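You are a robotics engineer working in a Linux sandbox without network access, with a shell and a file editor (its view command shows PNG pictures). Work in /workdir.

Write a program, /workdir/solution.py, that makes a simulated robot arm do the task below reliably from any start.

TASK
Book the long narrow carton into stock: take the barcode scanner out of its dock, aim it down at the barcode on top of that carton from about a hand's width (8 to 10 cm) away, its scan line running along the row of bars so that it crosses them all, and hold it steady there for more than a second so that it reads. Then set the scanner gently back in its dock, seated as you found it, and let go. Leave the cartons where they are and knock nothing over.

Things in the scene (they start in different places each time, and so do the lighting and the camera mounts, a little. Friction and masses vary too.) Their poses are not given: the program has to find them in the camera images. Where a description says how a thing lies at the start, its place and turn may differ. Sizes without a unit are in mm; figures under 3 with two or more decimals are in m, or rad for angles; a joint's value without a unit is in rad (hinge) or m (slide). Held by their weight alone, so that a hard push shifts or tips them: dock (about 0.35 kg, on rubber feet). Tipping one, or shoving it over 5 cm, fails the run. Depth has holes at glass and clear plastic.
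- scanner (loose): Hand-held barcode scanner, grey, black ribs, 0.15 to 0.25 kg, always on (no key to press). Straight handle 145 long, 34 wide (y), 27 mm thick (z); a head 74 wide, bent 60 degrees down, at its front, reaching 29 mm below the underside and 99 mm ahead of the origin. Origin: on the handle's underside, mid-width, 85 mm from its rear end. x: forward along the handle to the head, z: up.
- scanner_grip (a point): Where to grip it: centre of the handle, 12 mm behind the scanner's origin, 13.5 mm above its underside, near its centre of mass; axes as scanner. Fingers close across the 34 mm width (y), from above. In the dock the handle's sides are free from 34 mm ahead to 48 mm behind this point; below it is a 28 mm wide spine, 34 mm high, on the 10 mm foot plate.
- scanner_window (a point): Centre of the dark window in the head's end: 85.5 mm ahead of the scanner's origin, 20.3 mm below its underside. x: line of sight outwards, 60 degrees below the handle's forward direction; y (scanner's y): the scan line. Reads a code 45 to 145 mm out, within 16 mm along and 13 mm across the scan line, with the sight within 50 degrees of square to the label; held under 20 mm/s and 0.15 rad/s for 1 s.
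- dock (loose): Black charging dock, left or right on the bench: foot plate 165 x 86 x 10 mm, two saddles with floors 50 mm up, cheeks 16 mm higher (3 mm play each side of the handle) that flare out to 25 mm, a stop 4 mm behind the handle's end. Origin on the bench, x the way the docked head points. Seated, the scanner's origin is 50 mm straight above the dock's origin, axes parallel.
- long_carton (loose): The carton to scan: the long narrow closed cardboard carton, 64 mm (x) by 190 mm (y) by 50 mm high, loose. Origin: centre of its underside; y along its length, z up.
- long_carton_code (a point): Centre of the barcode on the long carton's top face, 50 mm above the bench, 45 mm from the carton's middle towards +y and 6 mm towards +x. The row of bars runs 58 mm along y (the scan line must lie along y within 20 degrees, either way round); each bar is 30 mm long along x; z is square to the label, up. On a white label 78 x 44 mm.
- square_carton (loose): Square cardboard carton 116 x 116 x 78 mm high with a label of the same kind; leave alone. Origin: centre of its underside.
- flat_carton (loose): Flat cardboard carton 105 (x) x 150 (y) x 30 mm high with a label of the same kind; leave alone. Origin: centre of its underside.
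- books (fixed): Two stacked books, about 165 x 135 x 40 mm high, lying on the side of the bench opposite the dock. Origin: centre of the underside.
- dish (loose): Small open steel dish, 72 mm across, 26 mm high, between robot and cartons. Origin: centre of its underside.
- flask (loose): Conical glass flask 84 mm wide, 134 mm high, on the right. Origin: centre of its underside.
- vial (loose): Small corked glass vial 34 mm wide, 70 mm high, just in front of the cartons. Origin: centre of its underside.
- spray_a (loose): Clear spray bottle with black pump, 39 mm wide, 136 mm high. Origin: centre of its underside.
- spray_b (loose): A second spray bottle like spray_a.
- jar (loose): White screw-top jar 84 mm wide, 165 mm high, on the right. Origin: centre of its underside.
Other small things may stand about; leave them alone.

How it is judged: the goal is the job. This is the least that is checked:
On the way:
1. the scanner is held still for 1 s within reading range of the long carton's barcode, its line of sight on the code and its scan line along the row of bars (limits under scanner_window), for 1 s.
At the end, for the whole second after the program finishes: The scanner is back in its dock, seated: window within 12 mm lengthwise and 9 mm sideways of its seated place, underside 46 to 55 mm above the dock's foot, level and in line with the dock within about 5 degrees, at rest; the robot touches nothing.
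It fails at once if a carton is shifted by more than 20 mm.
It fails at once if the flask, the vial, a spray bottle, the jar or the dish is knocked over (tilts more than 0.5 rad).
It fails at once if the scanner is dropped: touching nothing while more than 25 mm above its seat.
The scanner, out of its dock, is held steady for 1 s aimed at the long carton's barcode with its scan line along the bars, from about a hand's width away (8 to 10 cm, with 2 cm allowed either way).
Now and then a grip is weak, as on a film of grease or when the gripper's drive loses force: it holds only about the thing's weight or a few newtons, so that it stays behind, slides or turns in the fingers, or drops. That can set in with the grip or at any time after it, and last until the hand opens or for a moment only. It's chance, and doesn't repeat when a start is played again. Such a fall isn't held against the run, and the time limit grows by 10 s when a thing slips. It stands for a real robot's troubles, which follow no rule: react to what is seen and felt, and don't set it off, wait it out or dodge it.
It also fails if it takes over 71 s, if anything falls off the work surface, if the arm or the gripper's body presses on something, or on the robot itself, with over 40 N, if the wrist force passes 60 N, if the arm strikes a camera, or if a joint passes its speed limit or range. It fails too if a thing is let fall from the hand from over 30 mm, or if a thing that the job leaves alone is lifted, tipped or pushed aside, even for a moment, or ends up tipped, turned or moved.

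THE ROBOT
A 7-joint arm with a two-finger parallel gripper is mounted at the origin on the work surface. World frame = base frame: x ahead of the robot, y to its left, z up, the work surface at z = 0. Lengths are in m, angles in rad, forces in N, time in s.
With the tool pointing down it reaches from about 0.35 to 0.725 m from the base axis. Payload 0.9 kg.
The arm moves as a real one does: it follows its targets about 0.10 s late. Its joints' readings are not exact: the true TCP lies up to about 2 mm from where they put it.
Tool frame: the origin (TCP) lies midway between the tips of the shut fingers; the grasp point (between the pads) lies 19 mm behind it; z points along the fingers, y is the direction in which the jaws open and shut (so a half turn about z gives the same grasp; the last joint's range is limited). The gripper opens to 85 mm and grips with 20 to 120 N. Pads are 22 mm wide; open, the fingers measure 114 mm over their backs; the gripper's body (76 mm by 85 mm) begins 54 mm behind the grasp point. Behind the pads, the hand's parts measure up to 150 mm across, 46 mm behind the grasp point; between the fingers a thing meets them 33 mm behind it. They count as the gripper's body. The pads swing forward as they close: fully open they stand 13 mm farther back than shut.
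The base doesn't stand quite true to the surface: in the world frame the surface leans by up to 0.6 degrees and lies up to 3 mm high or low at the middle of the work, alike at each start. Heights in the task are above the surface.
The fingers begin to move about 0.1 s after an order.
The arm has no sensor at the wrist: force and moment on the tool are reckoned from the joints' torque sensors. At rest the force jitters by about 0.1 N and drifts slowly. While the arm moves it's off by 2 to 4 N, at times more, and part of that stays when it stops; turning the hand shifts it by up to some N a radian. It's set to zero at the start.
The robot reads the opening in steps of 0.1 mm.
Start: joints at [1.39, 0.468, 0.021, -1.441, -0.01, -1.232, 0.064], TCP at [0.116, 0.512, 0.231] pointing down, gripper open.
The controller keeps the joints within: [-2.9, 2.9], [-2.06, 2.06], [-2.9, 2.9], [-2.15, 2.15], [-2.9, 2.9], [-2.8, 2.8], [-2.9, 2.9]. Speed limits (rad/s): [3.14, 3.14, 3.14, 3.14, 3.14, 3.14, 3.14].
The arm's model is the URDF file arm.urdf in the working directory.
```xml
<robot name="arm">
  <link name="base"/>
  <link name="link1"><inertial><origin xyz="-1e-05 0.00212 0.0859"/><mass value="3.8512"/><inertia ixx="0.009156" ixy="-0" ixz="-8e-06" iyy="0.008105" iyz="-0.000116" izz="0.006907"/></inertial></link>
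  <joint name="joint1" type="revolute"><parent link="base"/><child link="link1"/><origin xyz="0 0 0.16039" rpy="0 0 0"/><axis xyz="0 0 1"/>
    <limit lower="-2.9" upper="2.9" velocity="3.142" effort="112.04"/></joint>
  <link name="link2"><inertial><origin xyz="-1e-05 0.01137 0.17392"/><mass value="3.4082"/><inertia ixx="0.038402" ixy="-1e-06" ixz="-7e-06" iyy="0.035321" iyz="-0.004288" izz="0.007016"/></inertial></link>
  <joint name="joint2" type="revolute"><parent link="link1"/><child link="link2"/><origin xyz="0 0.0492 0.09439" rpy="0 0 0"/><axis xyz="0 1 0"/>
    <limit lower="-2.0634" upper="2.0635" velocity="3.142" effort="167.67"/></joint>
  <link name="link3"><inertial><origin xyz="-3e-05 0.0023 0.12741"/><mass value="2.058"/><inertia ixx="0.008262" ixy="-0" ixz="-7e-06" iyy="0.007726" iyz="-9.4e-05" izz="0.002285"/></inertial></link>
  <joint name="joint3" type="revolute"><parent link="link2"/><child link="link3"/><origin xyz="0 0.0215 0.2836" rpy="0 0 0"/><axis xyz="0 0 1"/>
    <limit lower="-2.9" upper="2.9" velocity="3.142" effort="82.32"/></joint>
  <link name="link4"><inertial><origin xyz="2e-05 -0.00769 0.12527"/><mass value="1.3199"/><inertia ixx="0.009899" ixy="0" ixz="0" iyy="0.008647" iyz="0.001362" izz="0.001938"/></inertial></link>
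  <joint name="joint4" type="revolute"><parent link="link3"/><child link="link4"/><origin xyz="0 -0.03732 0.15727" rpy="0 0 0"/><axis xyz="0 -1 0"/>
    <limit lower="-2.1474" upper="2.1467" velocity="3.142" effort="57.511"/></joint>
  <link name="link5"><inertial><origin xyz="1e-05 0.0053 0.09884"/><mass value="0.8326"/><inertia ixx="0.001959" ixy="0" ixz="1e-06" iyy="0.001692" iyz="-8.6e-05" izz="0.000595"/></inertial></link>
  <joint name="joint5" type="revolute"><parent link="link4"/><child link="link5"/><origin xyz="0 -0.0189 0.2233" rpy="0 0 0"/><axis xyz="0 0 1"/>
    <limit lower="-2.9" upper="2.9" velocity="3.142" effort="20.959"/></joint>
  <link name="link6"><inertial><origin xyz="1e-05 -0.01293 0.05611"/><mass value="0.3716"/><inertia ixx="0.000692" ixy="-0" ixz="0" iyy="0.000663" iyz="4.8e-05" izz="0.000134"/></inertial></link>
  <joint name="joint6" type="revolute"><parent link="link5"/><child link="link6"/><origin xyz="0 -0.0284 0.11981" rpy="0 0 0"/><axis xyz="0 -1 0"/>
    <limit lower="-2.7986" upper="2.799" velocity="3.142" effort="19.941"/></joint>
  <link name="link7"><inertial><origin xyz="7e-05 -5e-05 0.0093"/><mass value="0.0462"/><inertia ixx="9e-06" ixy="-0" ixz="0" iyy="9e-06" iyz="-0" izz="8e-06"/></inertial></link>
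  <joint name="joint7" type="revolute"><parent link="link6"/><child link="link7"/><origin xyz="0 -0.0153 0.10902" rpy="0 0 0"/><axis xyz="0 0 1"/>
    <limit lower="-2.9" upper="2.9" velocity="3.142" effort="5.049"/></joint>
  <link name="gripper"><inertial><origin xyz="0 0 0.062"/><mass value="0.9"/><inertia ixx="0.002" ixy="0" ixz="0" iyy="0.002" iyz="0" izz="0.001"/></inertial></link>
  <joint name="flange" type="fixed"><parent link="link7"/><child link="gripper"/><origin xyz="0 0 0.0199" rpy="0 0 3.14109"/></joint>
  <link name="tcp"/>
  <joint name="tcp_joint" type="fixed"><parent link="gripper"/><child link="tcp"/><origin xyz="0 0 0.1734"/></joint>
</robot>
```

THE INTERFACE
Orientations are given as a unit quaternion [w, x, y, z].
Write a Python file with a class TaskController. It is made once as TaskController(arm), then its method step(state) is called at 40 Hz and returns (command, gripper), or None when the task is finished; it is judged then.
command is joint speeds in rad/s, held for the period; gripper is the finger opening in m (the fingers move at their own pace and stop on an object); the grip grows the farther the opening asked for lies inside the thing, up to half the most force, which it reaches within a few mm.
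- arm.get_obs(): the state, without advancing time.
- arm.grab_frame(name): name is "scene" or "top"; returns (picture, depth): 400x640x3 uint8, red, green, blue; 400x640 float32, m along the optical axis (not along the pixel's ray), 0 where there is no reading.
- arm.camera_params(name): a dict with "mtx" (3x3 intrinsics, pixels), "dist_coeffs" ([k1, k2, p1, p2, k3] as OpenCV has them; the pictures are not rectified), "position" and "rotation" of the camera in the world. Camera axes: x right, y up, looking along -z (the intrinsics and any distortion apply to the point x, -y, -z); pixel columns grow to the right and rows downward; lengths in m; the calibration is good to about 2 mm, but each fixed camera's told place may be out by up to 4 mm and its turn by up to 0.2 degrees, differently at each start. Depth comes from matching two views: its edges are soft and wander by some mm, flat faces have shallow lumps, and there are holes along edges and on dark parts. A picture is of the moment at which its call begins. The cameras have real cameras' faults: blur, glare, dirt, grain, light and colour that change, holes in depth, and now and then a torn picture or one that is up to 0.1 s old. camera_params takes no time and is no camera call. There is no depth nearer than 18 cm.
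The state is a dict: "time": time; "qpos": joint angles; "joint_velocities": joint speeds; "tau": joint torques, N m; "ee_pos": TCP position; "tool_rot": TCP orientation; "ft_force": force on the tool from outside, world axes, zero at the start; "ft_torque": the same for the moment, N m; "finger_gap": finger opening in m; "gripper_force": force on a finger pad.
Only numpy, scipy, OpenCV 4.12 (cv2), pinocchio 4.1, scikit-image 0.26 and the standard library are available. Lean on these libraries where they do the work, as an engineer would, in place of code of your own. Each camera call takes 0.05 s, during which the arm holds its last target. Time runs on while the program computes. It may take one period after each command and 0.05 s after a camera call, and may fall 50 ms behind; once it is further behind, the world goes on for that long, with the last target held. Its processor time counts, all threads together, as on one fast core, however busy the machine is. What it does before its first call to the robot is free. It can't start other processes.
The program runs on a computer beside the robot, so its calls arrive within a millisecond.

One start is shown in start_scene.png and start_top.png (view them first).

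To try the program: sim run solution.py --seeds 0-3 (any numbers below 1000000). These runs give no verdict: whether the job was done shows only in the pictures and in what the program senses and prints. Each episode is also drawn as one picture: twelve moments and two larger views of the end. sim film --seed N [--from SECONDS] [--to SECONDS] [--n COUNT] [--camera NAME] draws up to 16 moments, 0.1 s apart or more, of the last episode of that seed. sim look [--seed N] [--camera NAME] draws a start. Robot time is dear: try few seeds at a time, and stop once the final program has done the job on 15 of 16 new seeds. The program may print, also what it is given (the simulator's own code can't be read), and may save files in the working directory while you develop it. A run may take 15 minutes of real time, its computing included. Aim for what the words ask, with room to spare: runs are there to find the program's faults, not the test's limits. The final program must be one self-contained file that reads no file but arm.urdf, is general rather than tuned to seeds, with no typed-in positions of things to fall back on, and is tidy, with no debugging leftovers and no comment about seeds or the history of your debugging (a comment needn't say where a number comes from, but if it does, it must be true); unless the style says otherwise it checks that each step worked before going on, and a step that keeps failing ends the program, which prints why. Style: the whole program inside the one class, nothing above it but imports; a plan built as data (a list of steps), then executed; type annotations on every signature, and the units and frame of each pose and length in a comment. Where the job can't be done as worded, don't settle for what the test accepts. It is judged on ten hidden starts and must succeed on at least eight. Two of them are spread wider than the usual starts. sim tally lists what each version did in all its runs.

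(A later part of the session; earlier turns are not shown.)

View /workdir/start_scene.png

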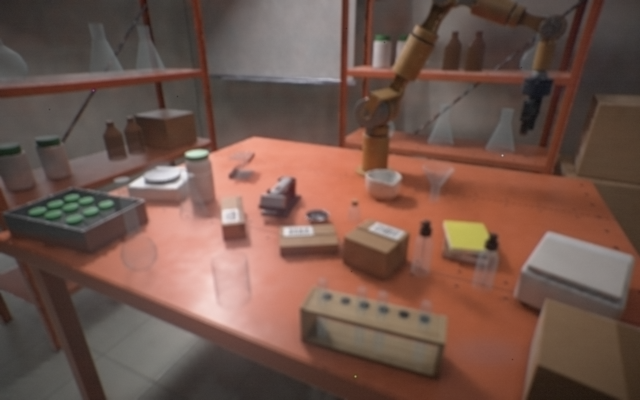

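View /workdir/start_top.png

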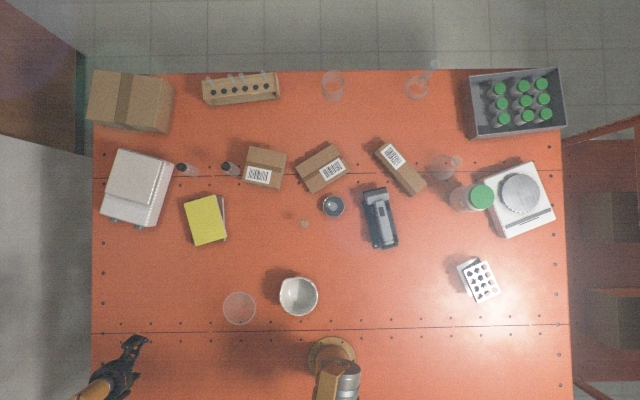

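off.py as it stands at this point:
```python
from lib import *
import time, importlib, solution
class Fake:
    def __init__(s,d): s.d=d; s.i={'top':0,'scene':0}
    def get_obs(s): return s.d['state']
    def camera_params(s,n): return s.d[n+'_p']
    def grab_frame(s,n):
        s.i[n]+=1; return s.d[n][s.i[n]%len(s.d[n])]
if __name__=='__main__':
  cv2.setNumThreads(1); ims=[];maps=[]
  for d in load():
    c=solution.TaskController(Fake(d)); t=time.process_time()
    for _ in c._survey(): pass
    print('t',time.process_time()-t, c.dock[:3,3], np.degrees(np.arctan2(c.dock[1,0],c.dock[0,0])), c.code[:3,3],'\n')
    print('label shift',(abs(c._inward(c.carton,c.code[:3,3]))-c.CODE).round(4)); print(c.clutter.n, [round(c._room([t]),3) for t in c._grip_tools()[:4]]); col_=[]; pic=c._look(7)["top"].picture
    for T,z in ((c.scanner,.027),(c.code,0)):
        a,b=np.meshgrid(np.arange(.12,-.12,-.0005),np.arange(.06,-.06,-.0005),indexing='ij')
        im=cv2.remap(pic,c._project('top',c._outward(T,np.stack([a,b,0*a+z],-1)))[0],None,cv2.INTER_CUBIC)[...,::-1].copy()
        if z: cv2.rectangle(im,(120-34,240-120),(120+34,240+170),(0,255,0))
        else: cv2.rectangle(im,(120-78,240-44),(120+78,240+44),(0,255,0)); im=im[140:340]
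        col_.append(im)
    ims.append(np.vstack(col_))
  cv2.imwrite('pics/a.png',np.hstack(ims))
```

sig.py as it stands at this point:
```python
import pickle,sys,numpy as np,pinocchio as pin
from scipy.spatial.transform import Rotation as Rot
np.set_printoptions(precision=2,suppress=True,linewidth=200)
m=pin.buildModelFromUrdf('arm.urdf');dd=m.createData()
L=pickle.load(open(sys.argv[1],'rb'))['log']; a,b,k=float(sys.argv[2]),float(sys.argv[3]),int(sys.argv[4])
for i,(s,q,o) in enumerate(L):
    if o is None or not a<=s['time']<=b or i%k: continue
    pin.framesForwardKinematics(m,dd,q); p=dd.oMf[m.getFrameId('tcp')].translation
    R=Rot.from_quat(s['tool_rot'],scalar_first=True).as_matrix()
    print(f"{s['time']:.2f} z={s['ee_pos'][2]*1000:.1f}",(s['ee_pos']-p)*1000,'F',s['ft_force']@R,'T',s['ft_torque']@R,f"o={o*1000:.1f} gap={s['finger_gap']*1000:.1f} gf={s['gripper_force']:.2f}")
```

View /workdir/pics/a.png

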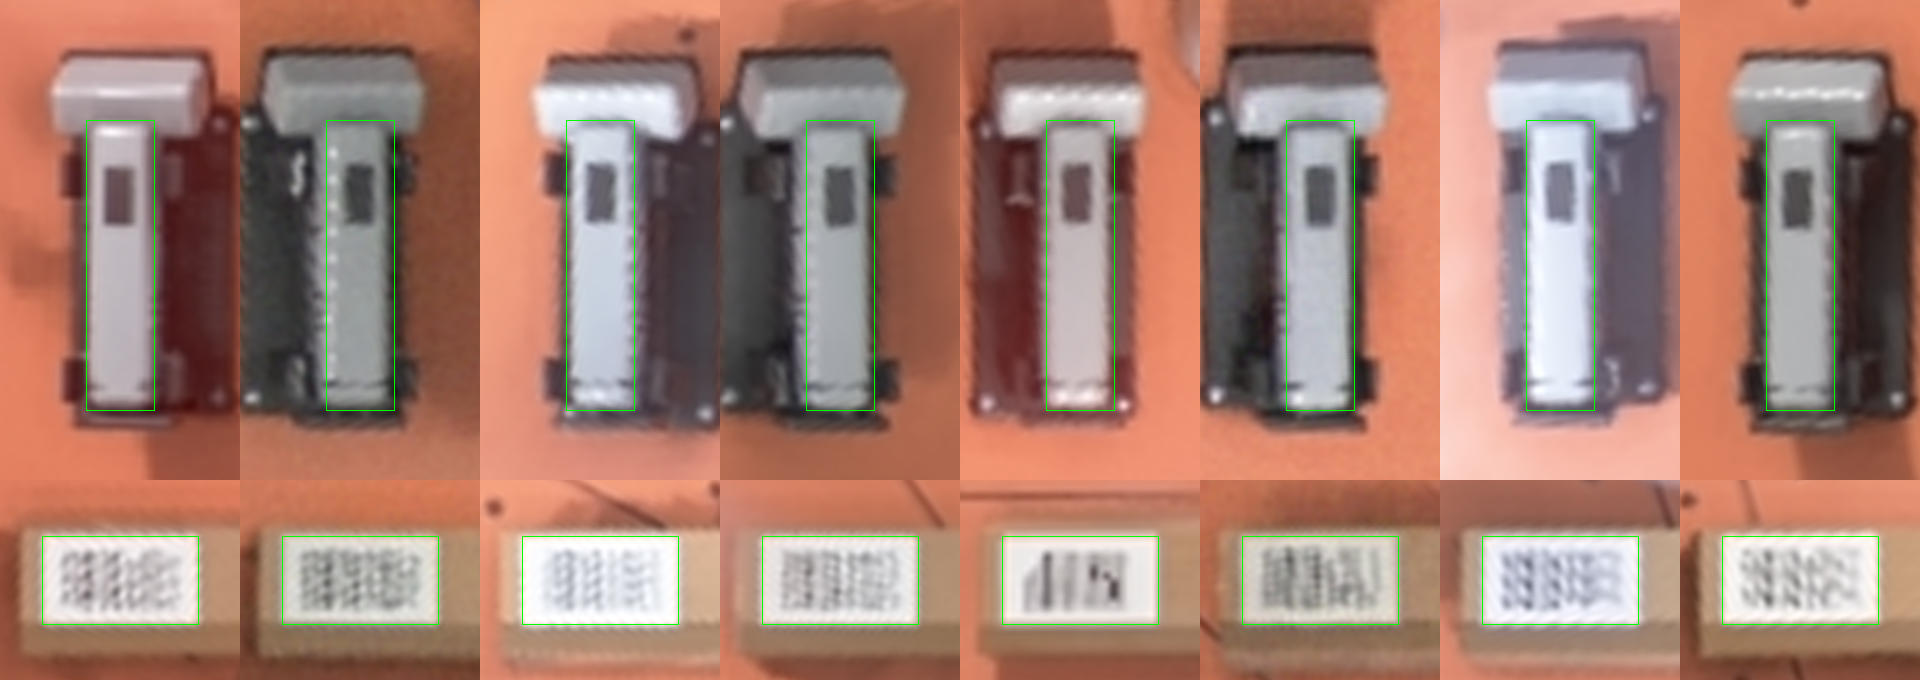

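```bash
cd /workdir; cat > sweep.py <<'E'
from off import *
from collections import Counter
rng=np.random.default_rng(0); d=load()[0]; c=solution.TaskController(Fake(d)); res=Counter(); vmax=0; T=[]
def run(g):
    global vmax; n=0
    for v in g: c.joints=c.joints+v*.025; vmax=max(vmax,abs(v).max()); n+=1
    return n*.025
for i in range(160):
    c.joints=c.home.copy(); c.grasp=None
    r=rng.uniform(.36,.70); th=rng.choice([-1,1])*rng.uniform(.35,1.1)
    c.dock=c._pose((r*np.cos(th),r*np.sin(th),0),yaw=rng.uniform(-1,1)); c.scanner=c._seated()
    rc=rng.uniform(.42,.84); th=rng.uniform(-.6,.6); c.code=c._pose((rc*np.cos(th),rc*np.sin(th),.05),yaw=rng.uniform(-np.pi,np.pi))
    st='reach'
    try:
        tools=c._grip_tools(); k=c._choose(tools,c.HOVER,.012,'grip'); t=run(c._travel(c._stand_offs(tools[k])[1])); run(c._slide(tools[k],.1)); c.grasp=np.linalg.inv(c._tool())@c.scanner
        run(c._slide(c._raised(c._tool(),c.HOVER),.1)); st='aim'
        def see(): 
            yield np.zeros(7)
        c._see_grasp=see; t+=run(c._aim()); assert c._aim_error()<1e-3
        S=c._tool()@c.grasp; tilt=round(np.degrees(np.arcsin(-S[2,0]))); st='back'
        t+=run(c._travel(c._raised(tools[k],c.HOVER))); res[(k,tilt)]+=1; T.append(t)
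    except c.Failure as e: print(st,e,round(r,2),round(rc,2))
print(res,vmax,max(T))
E
OMP_NUM_THREADS=1 python sweep.py
```

```bash
cd /workdir; cat > inj.txt <<'E'
    def _inject(self, r):
        name, at, dur, gap = FAULT
        if self._name==name and not hasattr(self,'_ft') and self.state['time']-self._t0>at:
            self._ft=self.state['time']; print('INJECT at',self._ft)
        if hasattr(self,'_ft') and not hasattr(self,'_over'):
            if self.state['time']-self._ft<dur and r[1]<.035: return r[0], max(gap,r[1])
            self._over=True
        return r
E
mk(){ (cat solution.py wrap.txt inj.txt; echo "FAULT=$2") > $1; }; mk devA.py "('lift',0.3,30,0.0339)"; mk devB.py "('aim',1.5,0.075,0.036)"; mk devC.py "('seat',0.5,0.4,0.040)"; sim run devA.py --seeds 10;  sim run devB.py --seeds 11;  sim run devC.py --seeds 12
```

```text
aim no room to aim at the barcode 0.65 0.8
aim no room to aim at the barcode 0.38 0.83
aim no room to aim at the barcode 0.47 0.84
aim no room to aim at the barcode 0.44 0.78
aim no room to aim at the barcode 0.61 0.8
aim no room to aim at the barcode 0.53 0.78
aim no room to aim at the barcode 0.64 0.77
aim no room to aim at the barcode 0.39 0.83
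Counter({(0, 30): 119, (4, 30): 15, (0, 0): 9, (0, 22): 3, (0, 8): 3, (0, 15): 1, (9, 22): 1, (12, 30): 1}) 1.5475302801255664 11.925
```

```text
seed 10: ran (48.61 s, 0.96 s of it while the program computed)
  peaks (forces smoothed over 0.04 s; joint_speed as a share of its limit): {'wrist_N': 5.94, 'joint_speed': 0.42}
  printed:
      choice 0 0.017 [ 0.419 -0.238  0.043]
      touch 4.1  touch 1.4INJECT at 10.1417
    11.7 s: 'lift' failed: the grip went weak, so the scanner was put down
      seated [-1.  -1.2 -0. ] [-1.   0.3 -0.2]
      seated [-1.  -1.2 -0. ] [-1.   0.3 -0.2]
    14.4 s: 'confirm' failed: the barcode has not been read yet
      choice 0 0.016 [ 0.418 -0.239  0.043]
      touch 3.0  touch 1.120.2 s: 'grip' failed: no firm grip: gap 34 mm, force 13 N
      seated [ 0.1  0.1 -0. ] [-2.6  0.1 -1.8]
      seated [ 0.1  0.1 -0. ] [-2.6  0.1 -1.8]
    22.9 s: 'confirm' failed: the barcode has not been read yet
      choice 0 0.017 [ 0.42  -0.238  0.043]
      touch 4.3  touch 0.9  slip [-0.1  1.1  0.3] 0.2
      choice 0 0.04 [0.558 0.147 0.202]
      aim [ 1.8  2.9 -5.7]  aim [-0.5 -0.1 -0.7]  aim [-0.4 -0.3 -0.2]  slip [-0.  -0.2 -0.4] 0.3
      slip [-0.   1.8  0.1] 0.1
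      felt True 5.3  seated [-0.1 -1.1 -0. ] [-1.2  0.1 -1.7]
      seated [-0.1 -1.1 -0. ] [-1.2  0.1 -1.7]
    Done: the scanner was held on the barcode and is seated in its dock again.
    survey@0.0 reach@0.1 grip@6.8 lift@9.8 find@11.7 confirm@14.0 reach@14.4 grip@17.3 find@20.2 confirm@22.6 reach@22.9 grip@25.8 lift@28.9 aim@30.7 read@34.8 carry back@36.9 seat@40.1 find@45.2 confirm@47.0 end@47.3 logs/l1799214608230689999.pkl
seed 10 drawn, picture: /workdir/pics/film_18_10.png
1 run
seed 11: ran (26.62 s, 2.9 s of it while the program computed)
  peaks (forces smoothed over 0.04 s; joint_speed as a share of its limit): {'wrist_N': 8.89, 'joint_speed': 0.42}
  printed:
      choice 0 0.017 [ 0.364 -0.229  0.046]
      touch 1.8  touch 2.4  touch 1.1  slip [-0.2  1.6  1. ] 0.4
      choice 0 0.04 [0.542 0.145 0.203]
    INJECT at 14.125
    14.9 s: 'aim' failed: the scanner slipped out of the fingers
      seated [ -3.1 340.6 -51.3] [-50.5 -12.3  76.8]
      seated [ -3.1 340.6 -51.3] [-50.5 -12.3  76.8]
    19.6 s: 'confirm' failed: the scanner is not seated in its dock
    19.6 s: 'reach' failed: the scanner lies on its side or back, so no grip could dock it
      seated [ -8.3 337.2 -55.6] [-39.6 -12.8  76.3]
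      seated [ -8.3 337.2 -55.6] [-39.6 -12.8  76.3]
    21.6 s: 'confirm' failed: the scanner is not seated in its dock
    21.6 s: 'reach' failed: the scanner lies on its side or back, so no grip could dock it
      seated [ -3.4 339.8 -52.3] [-46.8 -12.2  79. ]
      seated [ -3.4 339.8 -52.3] [-46.8 -12.2  79. ]
    23.5 s: 'confirm' failed: the scanner is not seated in its dock
    23.5 s: 'reach' failed: the scanner lies on its side or back, so no grip could dock it
      seated [ -8.3 332.1 -55.8] [-44.6  -9.1  82.5]
      seated [ -8.3 332.1 -55.8] [-44.6  -9.1  82.5]
    25.3 s: 'confirm' failed: the scanner is not seated in its dock
    Giving up: 'confirm' failed 4 times.
    survey@0.0 reach@0.0 grip@6.8 lift@10.8 aim@12.6 find@14.9 confirm@18.7 reach@19.6 find@19.6 confirm@20.5 reach@21.6 find@21.6 confirm@22.4 reach@23.5 find@23.5 confirm@24.3 end@25.3 logs/l1799214685399005532.pkl
seed 11 drawn, picture: /workdir/pics/film_19_11.png
1 run
seed 12: ran (27.8 s, 1.55 s of it while the program computed)
  peaks (forces smoothed over 0.04 s; joint_speed as a share of its limit): {'wrist_N': 37.46, 'joint_speed': 0.38}
  printed:
      choice 0 0.017 [0.469 0.291 0.041]
      touch 2.3  touch 0.8  slip [-1.2  1.1  0.8] 0.4
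      choice 0 0.04 [ 0.622 -0.121  0.199]
      aim [-1.8  1.  -5.7]  aim [ 0.2 -7.   0.6]  aim [-0.3  0.1 -0.4]  slip [-0.1  0.1  0.8] 0.3
      slip [-1.6  0.8  1.1] 1.0
    INJECT at 22.3
    23.3 s: 'seat' failed: the scanner slipped out of the fingers
      seated [-1.1  0.3 -0.7] [-1.2 -0.9  0.1]
      seated [-1.1  0.3 -0.7] [-1.2 -0.9  0.1]
    Done: the scanner was held on the barcode and is seated in its dock again.
    survey@0.0 reach@0.0 grip@6.2 lift@9.0 aim@10.8 read@16.1 carry back@18.1 seat@21.8 find@23.3 confirm@26.2 end@26.5 logs/l1799214746434709457.pkl
seed 12 drawn, picture: /workdir/pics/film_20_12.png
1 run
```

```bash
cd /workdir; python sig.py logs/l1799214608230689999.pkl 18.9 20.6 2; echo; python sig.py logs/l1799214608230689999.pkl 10 12.3 3; echo; python sig.py logs/l1799214746434709457.pkl 22.2 24 2; echo; python sig.py logs/l1799214746434709457.pkl 13 16.2 5; sim film --seed 11 --from 14 --to 15.2 --n 8
```

View /workdir/pics/film_19_11.png

```text
18.94 z=43.9 [ 0.19 -0.03  0.54] F [-1.03 -1.23  0.1 ] T [-0.12  0.13  0.29] o=47.6 gap=49.0 gf=0.00
18.99 z=44.0 [ 0.44 -0.15  0.65] F [-0.57 -1.17 -0.34] T [-0.19  0.02  0.23] o=46.6 gap=49.0 gf=0.00
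19.04 z=44.1 [ 0.62 -0.27  0.75] F [-0.5  -1.04 -0.71] T [-0.21 -0.03  0.2 ] o=45.6 gap=48.1 gf=0.00
19.09 z=44.1 [ 0.59 -0.29  0.79] F [-0.31 -1.18 -0.59] T [-0.22 -0.05  0.21] o=44.6 gap=47.2 gf=0.00
19.14 z=44.1 [ 0.61 -0.3   0.79] F [-0.39 -1.22 -0.33] T [-0.15 -0.    0.21] o=43.6 gap=46.2 gf=0.00
19.19 z=44.0 [ 0.55 -0.3   0.68] F [-0.59 -1.17 -0.58] T [-0.2  -0.01  0.23] o=42.6 gap=45.1 gf=0.00
19.24 z=43.9 [ 0.54 -0.31  0.6 ] F [-0.59 -1.43 -0.8 ] T [-0.26 -0.04  0.25] o=41.6 gap=44.2 gf=0.00
19.29 z=43.9 [ 0.5  -0.33  0.55] F [-0.53 -1.68 -1.04] T [-0.31 -0.09  0.27] o=40.6 gap=43.2 gf=0.00
19.34 z=43.8 [ 0.5  -0.3   0.51] F [-0.63 -1.72 -1.12] T [-0.34 -0.07  0.29] o=39.6 gap=42.1 gf=0.00
19.39 z=43.8 [ 0.51 -0.31  0.51] F [-0.53 -1.57 -0.93] T [-0.3  -0.07  0.25] o=38.6 gap=41.2 gf=0.00
19.44 z=43.8 [ 0.51 -0.31  0.51] F [-0.59 -1.58 -1.  ] T [-0.29 -0.06  0.26] o=37.6 gap=40.2 gf=0.00
19.49 z=43.8 [ 0.51 -0.33  0.51] F [-0.52 -1.5  -0.98] T [-0.29 -0.06  0.24] o=36.6 gap=39.1 gf=0.00
19.54 z=43.8 [ 0.5  -0.34  0.51] F [-0.58 -1.45 -1.04] T [-0.28 -0.07  0.23] o=35.6 gap=38.2 gf=0.00
19.59 z=43.8 [ 0.5  -0.33  0.5 ] F [-0.58 -1.51 -0.92] T [-0.28 -0.07  0.27] o=34.6 gap=37.2 gf=0.00
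19.64 z=43.8 [ 0.51 -0.3   0.5 ] F [-0.64 -2.28 -1.66] T [-0.11 -0.03  0.26] o=33.3 gap=36.1 gf=0.41
19.69 z=43.8 [ 0.53 -0.32  0.52] F [-0.14 -2.46 -1.71] T [-0.07 -0.08  0.19] o=31.8 gap=35.2 gf=0.44
19.74 z=43.9 [ 0.55 -0.33  0.54] F [-0.45 -2.02 -1.58] T [-0.05 -0.03  0.18] o=30.3 gap=34.2 gf=0.42
19.79 z=44.0 [ 0.6  -0.34  0.67] F [-1.83 -2.3  -6.35] T [-0.15 -0.19  0.22] o=20.0 gap=33.4 gf=42.92
19.84 z=44.0 [ 0.57 -0.36  0.7 ] F [-2.38 -2.17 -6.53] T [-0.13 -0.25  0.23] o=20.0 gap=33.3 gf=58.92
19.89 z=44.0 [ 0.57 -0.37  0.7 ] F [-2.48 -2.2  -6.56] T [-0.11 -0.26  0.23] o=20.0 gap=33.3 gf=58.92
19.94 z=44.0 [ 0.61 -0.37  0.68] F [-1.02 -1.63 -4.69] T [-0.24 -0.1   0.26] o=20.0 gap=33.3 gf=59.40
19.99 z=44.0 [ 0.6  -0.38  0.7 ] F [-1.09 -1.46 -4.04] T [-0.28 -0.06  0.27] o=20.0 gap=33.3 gf=59.40
20.04 z=44.0 [ 0.59 -0.37  0.66] F [-1.02 -0.96 -0.53] T [-0.29 -0.01  0.25] o=20.0 gap=33.7 gf=16.83
20.09 z=43.9 [ 0.57 -0.36  0.63] F [-0.84 -1.31 -1.04] T [-0.29 -0.03  0.28] o=20.0 gap=33.9 gf=13.70
20.14 z=43.9 [ 0.59 -0.36  0.63] F [-0.77 -1.28 -1.03] T [-0.32 -0.04  0.24] o=20.0 gap=33.9 gf=13.23
20.19 z=43.9 [ 0.58 -0.35  0.63] F [-0.76 -1.21 -1.11] T [-0.3  -0.03  0.26] o=31.4 gap=33.9 gf=13.17
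20.24 z=43.9 [ 0.57 -0.35  0.62] F [-0.79 -1.14 -1.18] T [-0.31 -0.03  0.25] o=32.4 gap=33.9 gf=13.15
20.29 z=43.9 [ 0.58 -0.35  0.62] F [-0.85 -1.18 -1.11] T [-0.32 -0.03  0.25] o=33.4 gap=33.9 gf=13.15
20.34 z=44.0 [ 0.65 -0.41  0.72] F [-2.76 -1.78 -6.11] T [-0.27 -0.21  0.35] o=34.4 gap=33.3 gf=61.76
20.39 z=44.0 [ 0.66 -0.42  0.72] F [-2.7  -1.67 -7.07] T [-0.27 -0.29  0.31] o=35.4 gap=33.3 gf=61.71
20.44 z=43.9 [ 0.62 -0.38  0.63] F [-1.45 -1.16  0.03] T [-0.33  0.01  0.36] o=36.4 gap=33.9 gf=11.45
20.49 z=43.9 [ 0.62 -0.39  0.63] F [-1.2  -1.3  -1.37] T [-0.33 -0.12  0.25] o=37.4 gap=34.8 gf=0.00
20.54 z=43.9 [ 0.63 -0.39  0.63] F [-1.01 -1.35 -1.55] T [-0.36 -0.12  0.29] o=42.4 gap=35.9 gf=0.00
20.59 z=44.0 [ 0.64 -0.4   0.64] F [-1.03 -1.18 -1.56] T [-0.32 -0.09  0.28] o=47.4 gap=36.8 gf=0.00

10.07 z=44.2 [ 0.16 -0.43 -5.46] F [ 1.63 -3.03 -0.67] T [-0.53 -0.1   0.27] o=20.0 gap=33.3 gf=59.27
10.14 z=45.5 [-1.16  0.22 -9.48] F [ 1.24 -1.74  2.78] T [-0.12 -0.17 -0.  ] o=33.9 gap=33.3 gf=59.42
10.22 z=50.0 [ -1.34   0.3  -12.02] F [ 1.28 -2.34  3.31] T [-0.1  -0.06  0.1 ] o=33.9 gap=33.3 gf=59.43
10.29 z=57.0 [-0.76  0.04 -7.69] F [ 1.06 -2.94  2.05] T [-0.29 -0.15  0.18] o=33.9 gap=33.9 gf=14.40
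10.37 z=63.6 [ 0.37 -0.52 -1.01] F [ 0.05 -3.41  1.08] T [-0.3   0.03  0.44] o=33.9 gap=33.9 gf=13.63
10.44 z=65.7 [ 0.98 -0.84  1.02] F [-0.22 -3.15  2.8 ] T [-0.14  0.18  0.46] o=33.9 gap=33.9 gf=13.65
10.52 z=65.7 [ 0.78 -0.72  2.51] F [-0.33 -3.11  3.41] T [-0.1   0.2   0.42] o=33.9 gap=33.9 gf=13.65
10.59 z=65.7 [ 0.8  -0.72  4.02] F [-0.22 -3.22  3.52] T [-0.11  0.22  0.42] o=33.9 gap=33.9 gf=13.65
10.67 z=65.4 [ 1.29 -1.    5.21] F [-0.43 -2.29  2.57] T [-0.1   0.11  0.32] o=33.9 gap=33.9 gf=13.65
10.74 z=64.0 [ 2.12 -1.4   5.35] F [ 1.   -2.97  1.84] T [-0.26 -0.05  0.26] o=33.9 gap=33.9 gf=13.65
10.82 z=62.0 [ 1.98 -1.35  4.8 ] F [ 1.87 -1.91 -1.  ] T [-0.56 -0.51 -0.01] o=33.9 gap=33.9 gf=13.65
10.89 z=59.7 [ 1.35 -1.04  4.03] F [ 0.36 -0.89 -0.77] T [-0.42 -0.4   0.04] o=33.9 gap=33.9 gf=13.65
10.97 z=57.7 [ 1.02 -0.69  3.51] F [ 0.48 -1.08 -1.71] T [-0.57 -0.51  0.04] o=33.9 gap=33.9 gf=13.66
11.04 z=55.9 [ 0.87 -0.52  3.21] F [-0.57 -0.74  0.62] T [-0.23 -0.14  0.16] o=33.9 gap=33.9 gf=13.66
11.12 z=54.3 [ 0.76 -0.46  3.04] F [ 0.19 -1.52  0.01] T [-0.38 -0.26  0.18] o=33.9 gap=33.9 gf=13.66
11.19 z=52.7 [ 0.68 -0.39  2.95] F [ 1.62 -2.7   1.7 ] T [-0.27 -0.2   0.11] o=33.9 gap=33.9 gf=13.66
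11.27 z=51.1 [ 0.62 -0.37  2.87] F [ 0.54 -2.02  1.28] T [-0.27 -0.15  0.17] o=33.9 gap=33.9 gf=13.66
11.34 z=49.6 [ 0.59 -0.36  2.83] F [ 0.86 -1.99  1.46] T [-0.24 -0.15  0.12] o=33.9 gap=33.9 gf=13.66
11.42 z=48.1 [ 0.55 -0.35  2.81] F [ 1.26 -1.96  1.76] T [-0.2  -0.16  0.06] o=33.9 gap=33.9 gf=13.66
11.49 z=46.6 [ 0.52 -0.35  2.78] F [ 2.04 -1.18  0.51] T [-0.27 -0.4  -0.13] o=33.9 gap=33.9 gf=13.66
11.57 z=45.1 [ 0.54 -0.34  1.77] F [ 2.91 -1.61  0.8 ] T [-0.31 -0.42 -0.18] o=33.9 gap=33.9 gf=13.66
11.64 z=43.9 [ 0.43 -0.31  0.62] F [ 1.17 -2.52 -3.03] T [-0.42 -0.39 -0.  ] o=33.9 gap=33.9 gf=14.12
11.72 z=43.9 [ 0.43 -0.3   0.59] F [ 0.52 -2.94 -6.59] T [-0.33 -0.55  0.01] o=33.9 gap=33.9 gf=14.28
11.79 z=43.9 [ 0.44 -0.3   0.59] F [ 0.5  -2.99 -6.57] T [-0.32 -0.53  0.02] o=33.9 gap=33.9 gf=14.28
11.87 z=43.9 [ 0.45 -0.3   0.6 ] F [ 0.5  -2.97 -6.61] T [-0.32 -0.54  0.01] o=35.4 gap=33.9 gf=14.28
11.94 z=43.9 [ 0.47 -0.33  0.54] F [ 1.43 -2.5  -1.59] T [-0.29 -0.34  0.05] o=36.9 gap=34.4 gf=0.49
12.02 z=43.9 [ 0.75 -0.44  0.56] F [ 1.97 -2.66 -1.27] T [-0.45 -0.32  0.06] o=42.4 gap=35.9 gf=0.00
12.09 z=43.9 [ 0.71 -0.44  0.54] F [ 2.15 -2.74 -1.1 ] T [-0.43 -0.36  0.05] o=49.9 gap=37.3 gf=0.00
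12.17 z=43.8 [ 0.74 -0.43  0.53] F [ 2.1  -2.7  -1.22] T [-0.44 -0.35  0.04] o=57.4 gap=44.1 gf=0.00
12.24 z=43.9 [ 0.72 -0.46  0.55] F [ 2.12 -2.53 -1.17] T [-0.41 -0.35  0.02] o=58.0 gap=51.6 gf=0.00

22.20 z=126.1 [-2.21 -0.49  0.34] F [-3.04 -1.61  1.46] T [-0.24  0.65 -0.62] o=20.0 gap=33.3 gf=59.71
22.25 z=126.2 [-1.18  0.05  0.46] F [-3.24 -2.54  1.61] T [-0.51  0.7  -0.76] o=20.0 gap=33.3 gf=59.71
22.30 z=126.3 [-0.32  0.41  0.49] F [-3.04 -2.22  2.1 ] T [-0.53  0.67 -0.69] o=40.0 gap=33.3 gf=59.72
22.35 z=126.2 [0.09 0.58 0.67] F [-3.82 -2.74  2.07] T [-0.67  0.83 -0.87] o=40.0 gap=33.3 gf=59.72
22.40 z=126.2 [0.19 0.52 1.33] F [-3.55 -3.02  2.32] T [-0.77  0.72 -0.82] o=40.0 gap=33.3 gf=59.72
22.45 z=126.2 [0.34 0.42 2.72] F [-2.86 -2.76  0.46] T [-0.75  0.59 -0.68] o=40.0 gap=39.0 gf=0.00
22.50 z=126.0 [0.33 0.34 4.67] F [-2.58 -1.39  0.75] T [-0.46  0.52 -0.53] o=40.0 gap=39.9 gf=0.00
22.55 z=125.3 [0.46 0.4  6.96] F [-2.27 -1.05  0.69] T [-0.48  0.38 -0.46] o=40.0 gap=40.0 gf=0.00
22.60 z=124.0 [1.5  1.07 9.35] F [-2.24 -1.65  0.59] T [-0.53  0.5  -0.55] o=40.0 gap=40.0 gf=0.00
22.65 z=121.6 [ 2.16  1.52 11.25] F [-0.52 -1.98  0.17] T [-0.48  0.14 -0.25] o=40.0 gap=40.0 gf=0.00
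22.70 z=117.9 [ 2.04  1.4  12.3 ] F [-2.06 -1.49 -1.12] T [-0.13  0.54 -0.46] o=40.0 gap=40.0 gf=0.00
22.75 z=113.3 [ 1.65  1.1  12.78] F [-2.57 -1.65 -1.78] T [-0.08  0.68 -0.56] o=20.0 gap=40.0 gf=0.00
22.80 z=108.3 [ 1.25  0.86 12.82] F [-2.28 -2.1  -1.57] T [-0.22  0.61 -0.55] o=20.0 gap=40.0 gf=0.00
22.85 z=103.0 [ 0.98  0.62 12.46] F [-2.53 -3.4  -1.05] T [-0.59  0.65 -0.7 ] o=20.0 gap=37.5 gf=0.00
22.90 z=97.7 [ 0.76  0.47 11.68] F [-2.09 -1.46  0.07] T [-0.32  0.49 -0.48] o=20.0 gap=30.4 gf=0.00
22.95 z=92.5 [ 0.59  0.34 10.57] F [-2.09 -0.77  0.05] T [-0.13  0.49 -0.43] o=20.0 gap=22.9 gf=0.00
23.00 z=87.8 [0.48 0.25 9.13] F [-1.74 -2.18 -1.09] T [-0.27  0.52 -0.47] o=20.0 gap=20.1 gf=0.00
23.05 z=83.5 [0.36 0.21 7.42] F [-2.53 -1.24 -1.06] T [-0.06  0.66 -0.53] o=20.0 gap=19.9 gf=0.00
23.10 z=79.9 [0.32 0.16 5.62] F [-3.22 -1.12 -0.81] T [-0.05  0.79 -0.64] o=20.0 gap=19.9 gf=0.00
23.15 z=78.0 [0.43 0.17 4.75] F [-10.06   1.81 -35.58] T [-0.79 -0.89 -0.49] o=20.0 gap=19.9 gf=17.10
23.20 z=78.0 [0.44 0.2  5.13] F [-10.55   2.28 -36.42] T [-1.06 -1.17 -0.43] o=20.0 gap=19.9 gf=18.26
23.25 z=78.0 [0.5  0.25 5.21] F [-12.52   3.91 -37.46] T [-1.38 -1.44 -0.42] o=20.0 gap=19.9 gf=18.85
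23.30 z=78.0 [1.13 0.58 5.23] F [ -9.47   3.84 -36.41] T [-0.97 -1.28 -0.23] o=21.0 gap=19.9 gf=17.96
23.35 z=78.0 [1.39 0.69 5.21] F [-10.69   3.69 -36.62] T [-0.99 -1.08 -0.42] o=22.0 gap=19.9 gf=17.91
23.40 z=78.0 [1.41 0.72 5.19] F [-10.75   3.79 -35.06] T [-1.01 -1.07 -0.41] o=23.0 gap=20.4 gf=17.28
23.45 z=78.0 [1.61 0.97 5.18] F [-10.07   1.35 -32.32] T [-0.58 -1.03 -0.32] o=24.0 gap=21.3 gf=15.75
23.50 z=77.9 [1.96 1.43 5.15] F [ -8.74  -0.42 -29.55] T [-0.32 -1.09 -0.19] o=25.0 gap=22.2 gf=14.44
23.55 z=77.9 [2.15 1.83 5.14] F [ -8.24  -2.94 -25.89] T [-0.3  -0.86 -0.32] o=26.0 gap=23.2 gf=13.00
23.60 z=77.9 [2.32 2.19 5.08] F [ -9.03  -4.59 -26.69] T [ 0.06 -0.92 -0.33] o=27.0 gap=24.3 gf=13.43
23.65 z=77.8 [2.48 2.53 5.01] F [ -8.07  -6.95 -25.1 ] T [-0.13 -0.9  -0.37] o=28.0 gap=25.3 gf=12.89
23.70 z=77.7 [2.55 2.58 4.94] F [ -6.11  -6.06 -24.44] T [-0.22 -0.69 -0.29] o=29.0 gap=26.4 gf=12.41
23.75 z=77.7 [2.56 2.6  4.92] F [ -5.68  -6.42 -24.09] T [-0.27 -0.89 -0.19] o=30.0 gap=27.4 gf=12.36
23.80 z=77.7 [2.58 2.61 4.89] F [ -5.58  -6.55 -23.43] T [-0.33 -0.92 -0.18] o=31.0 gap=28.3 gf=12.12
23.85 z=77.6 [2.61 2.6  4.86] F [ -5.21  -6.53 -22.79] T [-0.43 -0.95 -0.16] o=32.0 gap=29.4 gf=11.94
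23.90 z=77.6 [2.6  2.61 4.83] F [ -5.15  -6.68 -22.9 ] T [-0.47 -0.88 -0.19] o=33.0 gap=30.4 gf=11.77
23.95 z=77.6 [2.61 2.57 4.78] F [ -4.73  -6.4  -22.51] T [-0.53 -0.86 -0.16] o=34.0 gap=31.3 gf=11.57
24.00 z=77.5 [2.6  2.56 4.74] F [ -4.38  -6.13 -21.61] T [-0.59 -0.87 -0.16] o=35.0 gap=32.4 gf=11.30

13.04 z=188.3 [-3.35 36.44 -1.72] F [ 0.41 -3.48  1.99] T [-0.79  0.35 -0.33] o=20.0 gap=33.3 gf=59.65
13.17 z=191.5 [-0.06 31.18 -1.51] F [ 0.53 -3.55  1.09] T [-0.68  0.41 -0.28] o=20.0 gap=33.3 gf=59.66
13.29 z=194.3 [ 1.9  24.79 -1.13] F [-0.43 -4.51  1.1 ] T [-0.91  0.67 -0.52] o=20.0 gap=33.3 gf=59.67
13.42 z=196.6 [ 2.58 17.92 -0.68] F [ 0.11 -2.49  0.59] T [-0.4   0.57 -0.3 ] o=20.0 gap=33.3 gf=59.68
13.54 z=198.2 [ 2.33 11.32 -0.18] F [-1.21 -4.17  2.57] T [-1.19  0.71 -0.61] o=20.0 gap=33.3 gf=59.69
13.67 z=199.3 [1.58 5.61 0.31] F [-0.53 -2.75  2.05] T [-0.76  0.63 -0.4 ] o=20.0 gap=33.3 gf=59.69
13.79 z=199.8 [0.77 1.66 0.65] F [ 0.32 -3.55  0.83] T [-0.71  0.56 -0.3 ] o=20.0 gap=33.3 gf=59.70
13.92 z=200.0 [0.39 0.28 0.76] F [-0.03 -3.29 -0.49] T [-0.41  0.78 -0.37] o=20.0 gap=33.3 gf=59.70
14.04 z=200.0 [0.29 0.16 0.81] F [ 0.16 -3.31 -0.34] T [-0.43  0.74 -0.36] o=20.0 gap=33.3 gf=59.70
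14.47 z=199.8 [0.26 0.06 0.62] F [-0.13 -3.33 -0.66] T [-0.38  0.82 -0.38] o=20.0 gap=33.3 gf=59.70
14.59 z=199.8 [1.02 0.58 0.41] F [-0.14 -3.38 -0.42] T [-0.41  0.83 -0.42] o=20.0 gap=33.3 gf=59.70
14.72 z=198.9 [ 2.41  1.51 -1.13] F [ 0.01 -2.7  -0.4 ] T [-0.27  0.83 -0.37] o=20.0 gap=33.3 gf=59.70
14.84 z=198.9 [ 2.    0.73 -1.57] F [-0.26 -1.97 -0.13] T [-0.13  0.83 -0.34] o=20.0 gap=33.3 gf=59.70
14.97 z=201.0 [ 0.62 -0.33  0.4 ] F [-0.88 -2.12  1.06] T [-0.37  0.79 -0.41] o=20.0 gap=33.3 gf=59.70
15.09 z=201.6 [ 0.22 -0.43  0.95] F [-0.44 -1.55  1.65] T [-0.37  0.69 -0.31] o=20.0 gap=33.3 gf=59.70
15.22 z=201.4 [ 0.26 -0.28  0.73] F [-0.34 -2.17  2.43] T [-0.65  0.65 -0.36] o=20.0 gap=33.3 gf=59.70
15.64 z=201.2 [-0.06  0.15  0.56] F [-0.17 -2.46  2.26] T [-0.67  0.62 -0.35] o=20.0 gap=33.3 gf=59.70
15.77 z=201.2 [-1.7   1.76  0.74] F [-0.08 -3.26  3.03] T [-0.8   0.66 -0.39] o=20.0 gap=33.3 gf=59.70
15.89 z=203.0 [-1.63  2.49  2.68] F [-0.12 -3.77  4.27] T [-1.33  0.4  -0.37] o=20.0 gap=33.3 gf=59.70
16.02 z=201.7 [-0.31  1.39  1.46] F [-0.24 -4.34  2.42] T [-1.16  0.7  -0.54] o=20.0 gap=33.3 gf=59.70
16.14 z=200.7 [0.25 0.2  0.48] F [-2.11 -4.14  1.17] T [-0.9   1.15 -0.8 ] o=20.0 gap=33.3 gf=59.70
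picture: /workdir/pics/part_2_11.png
```

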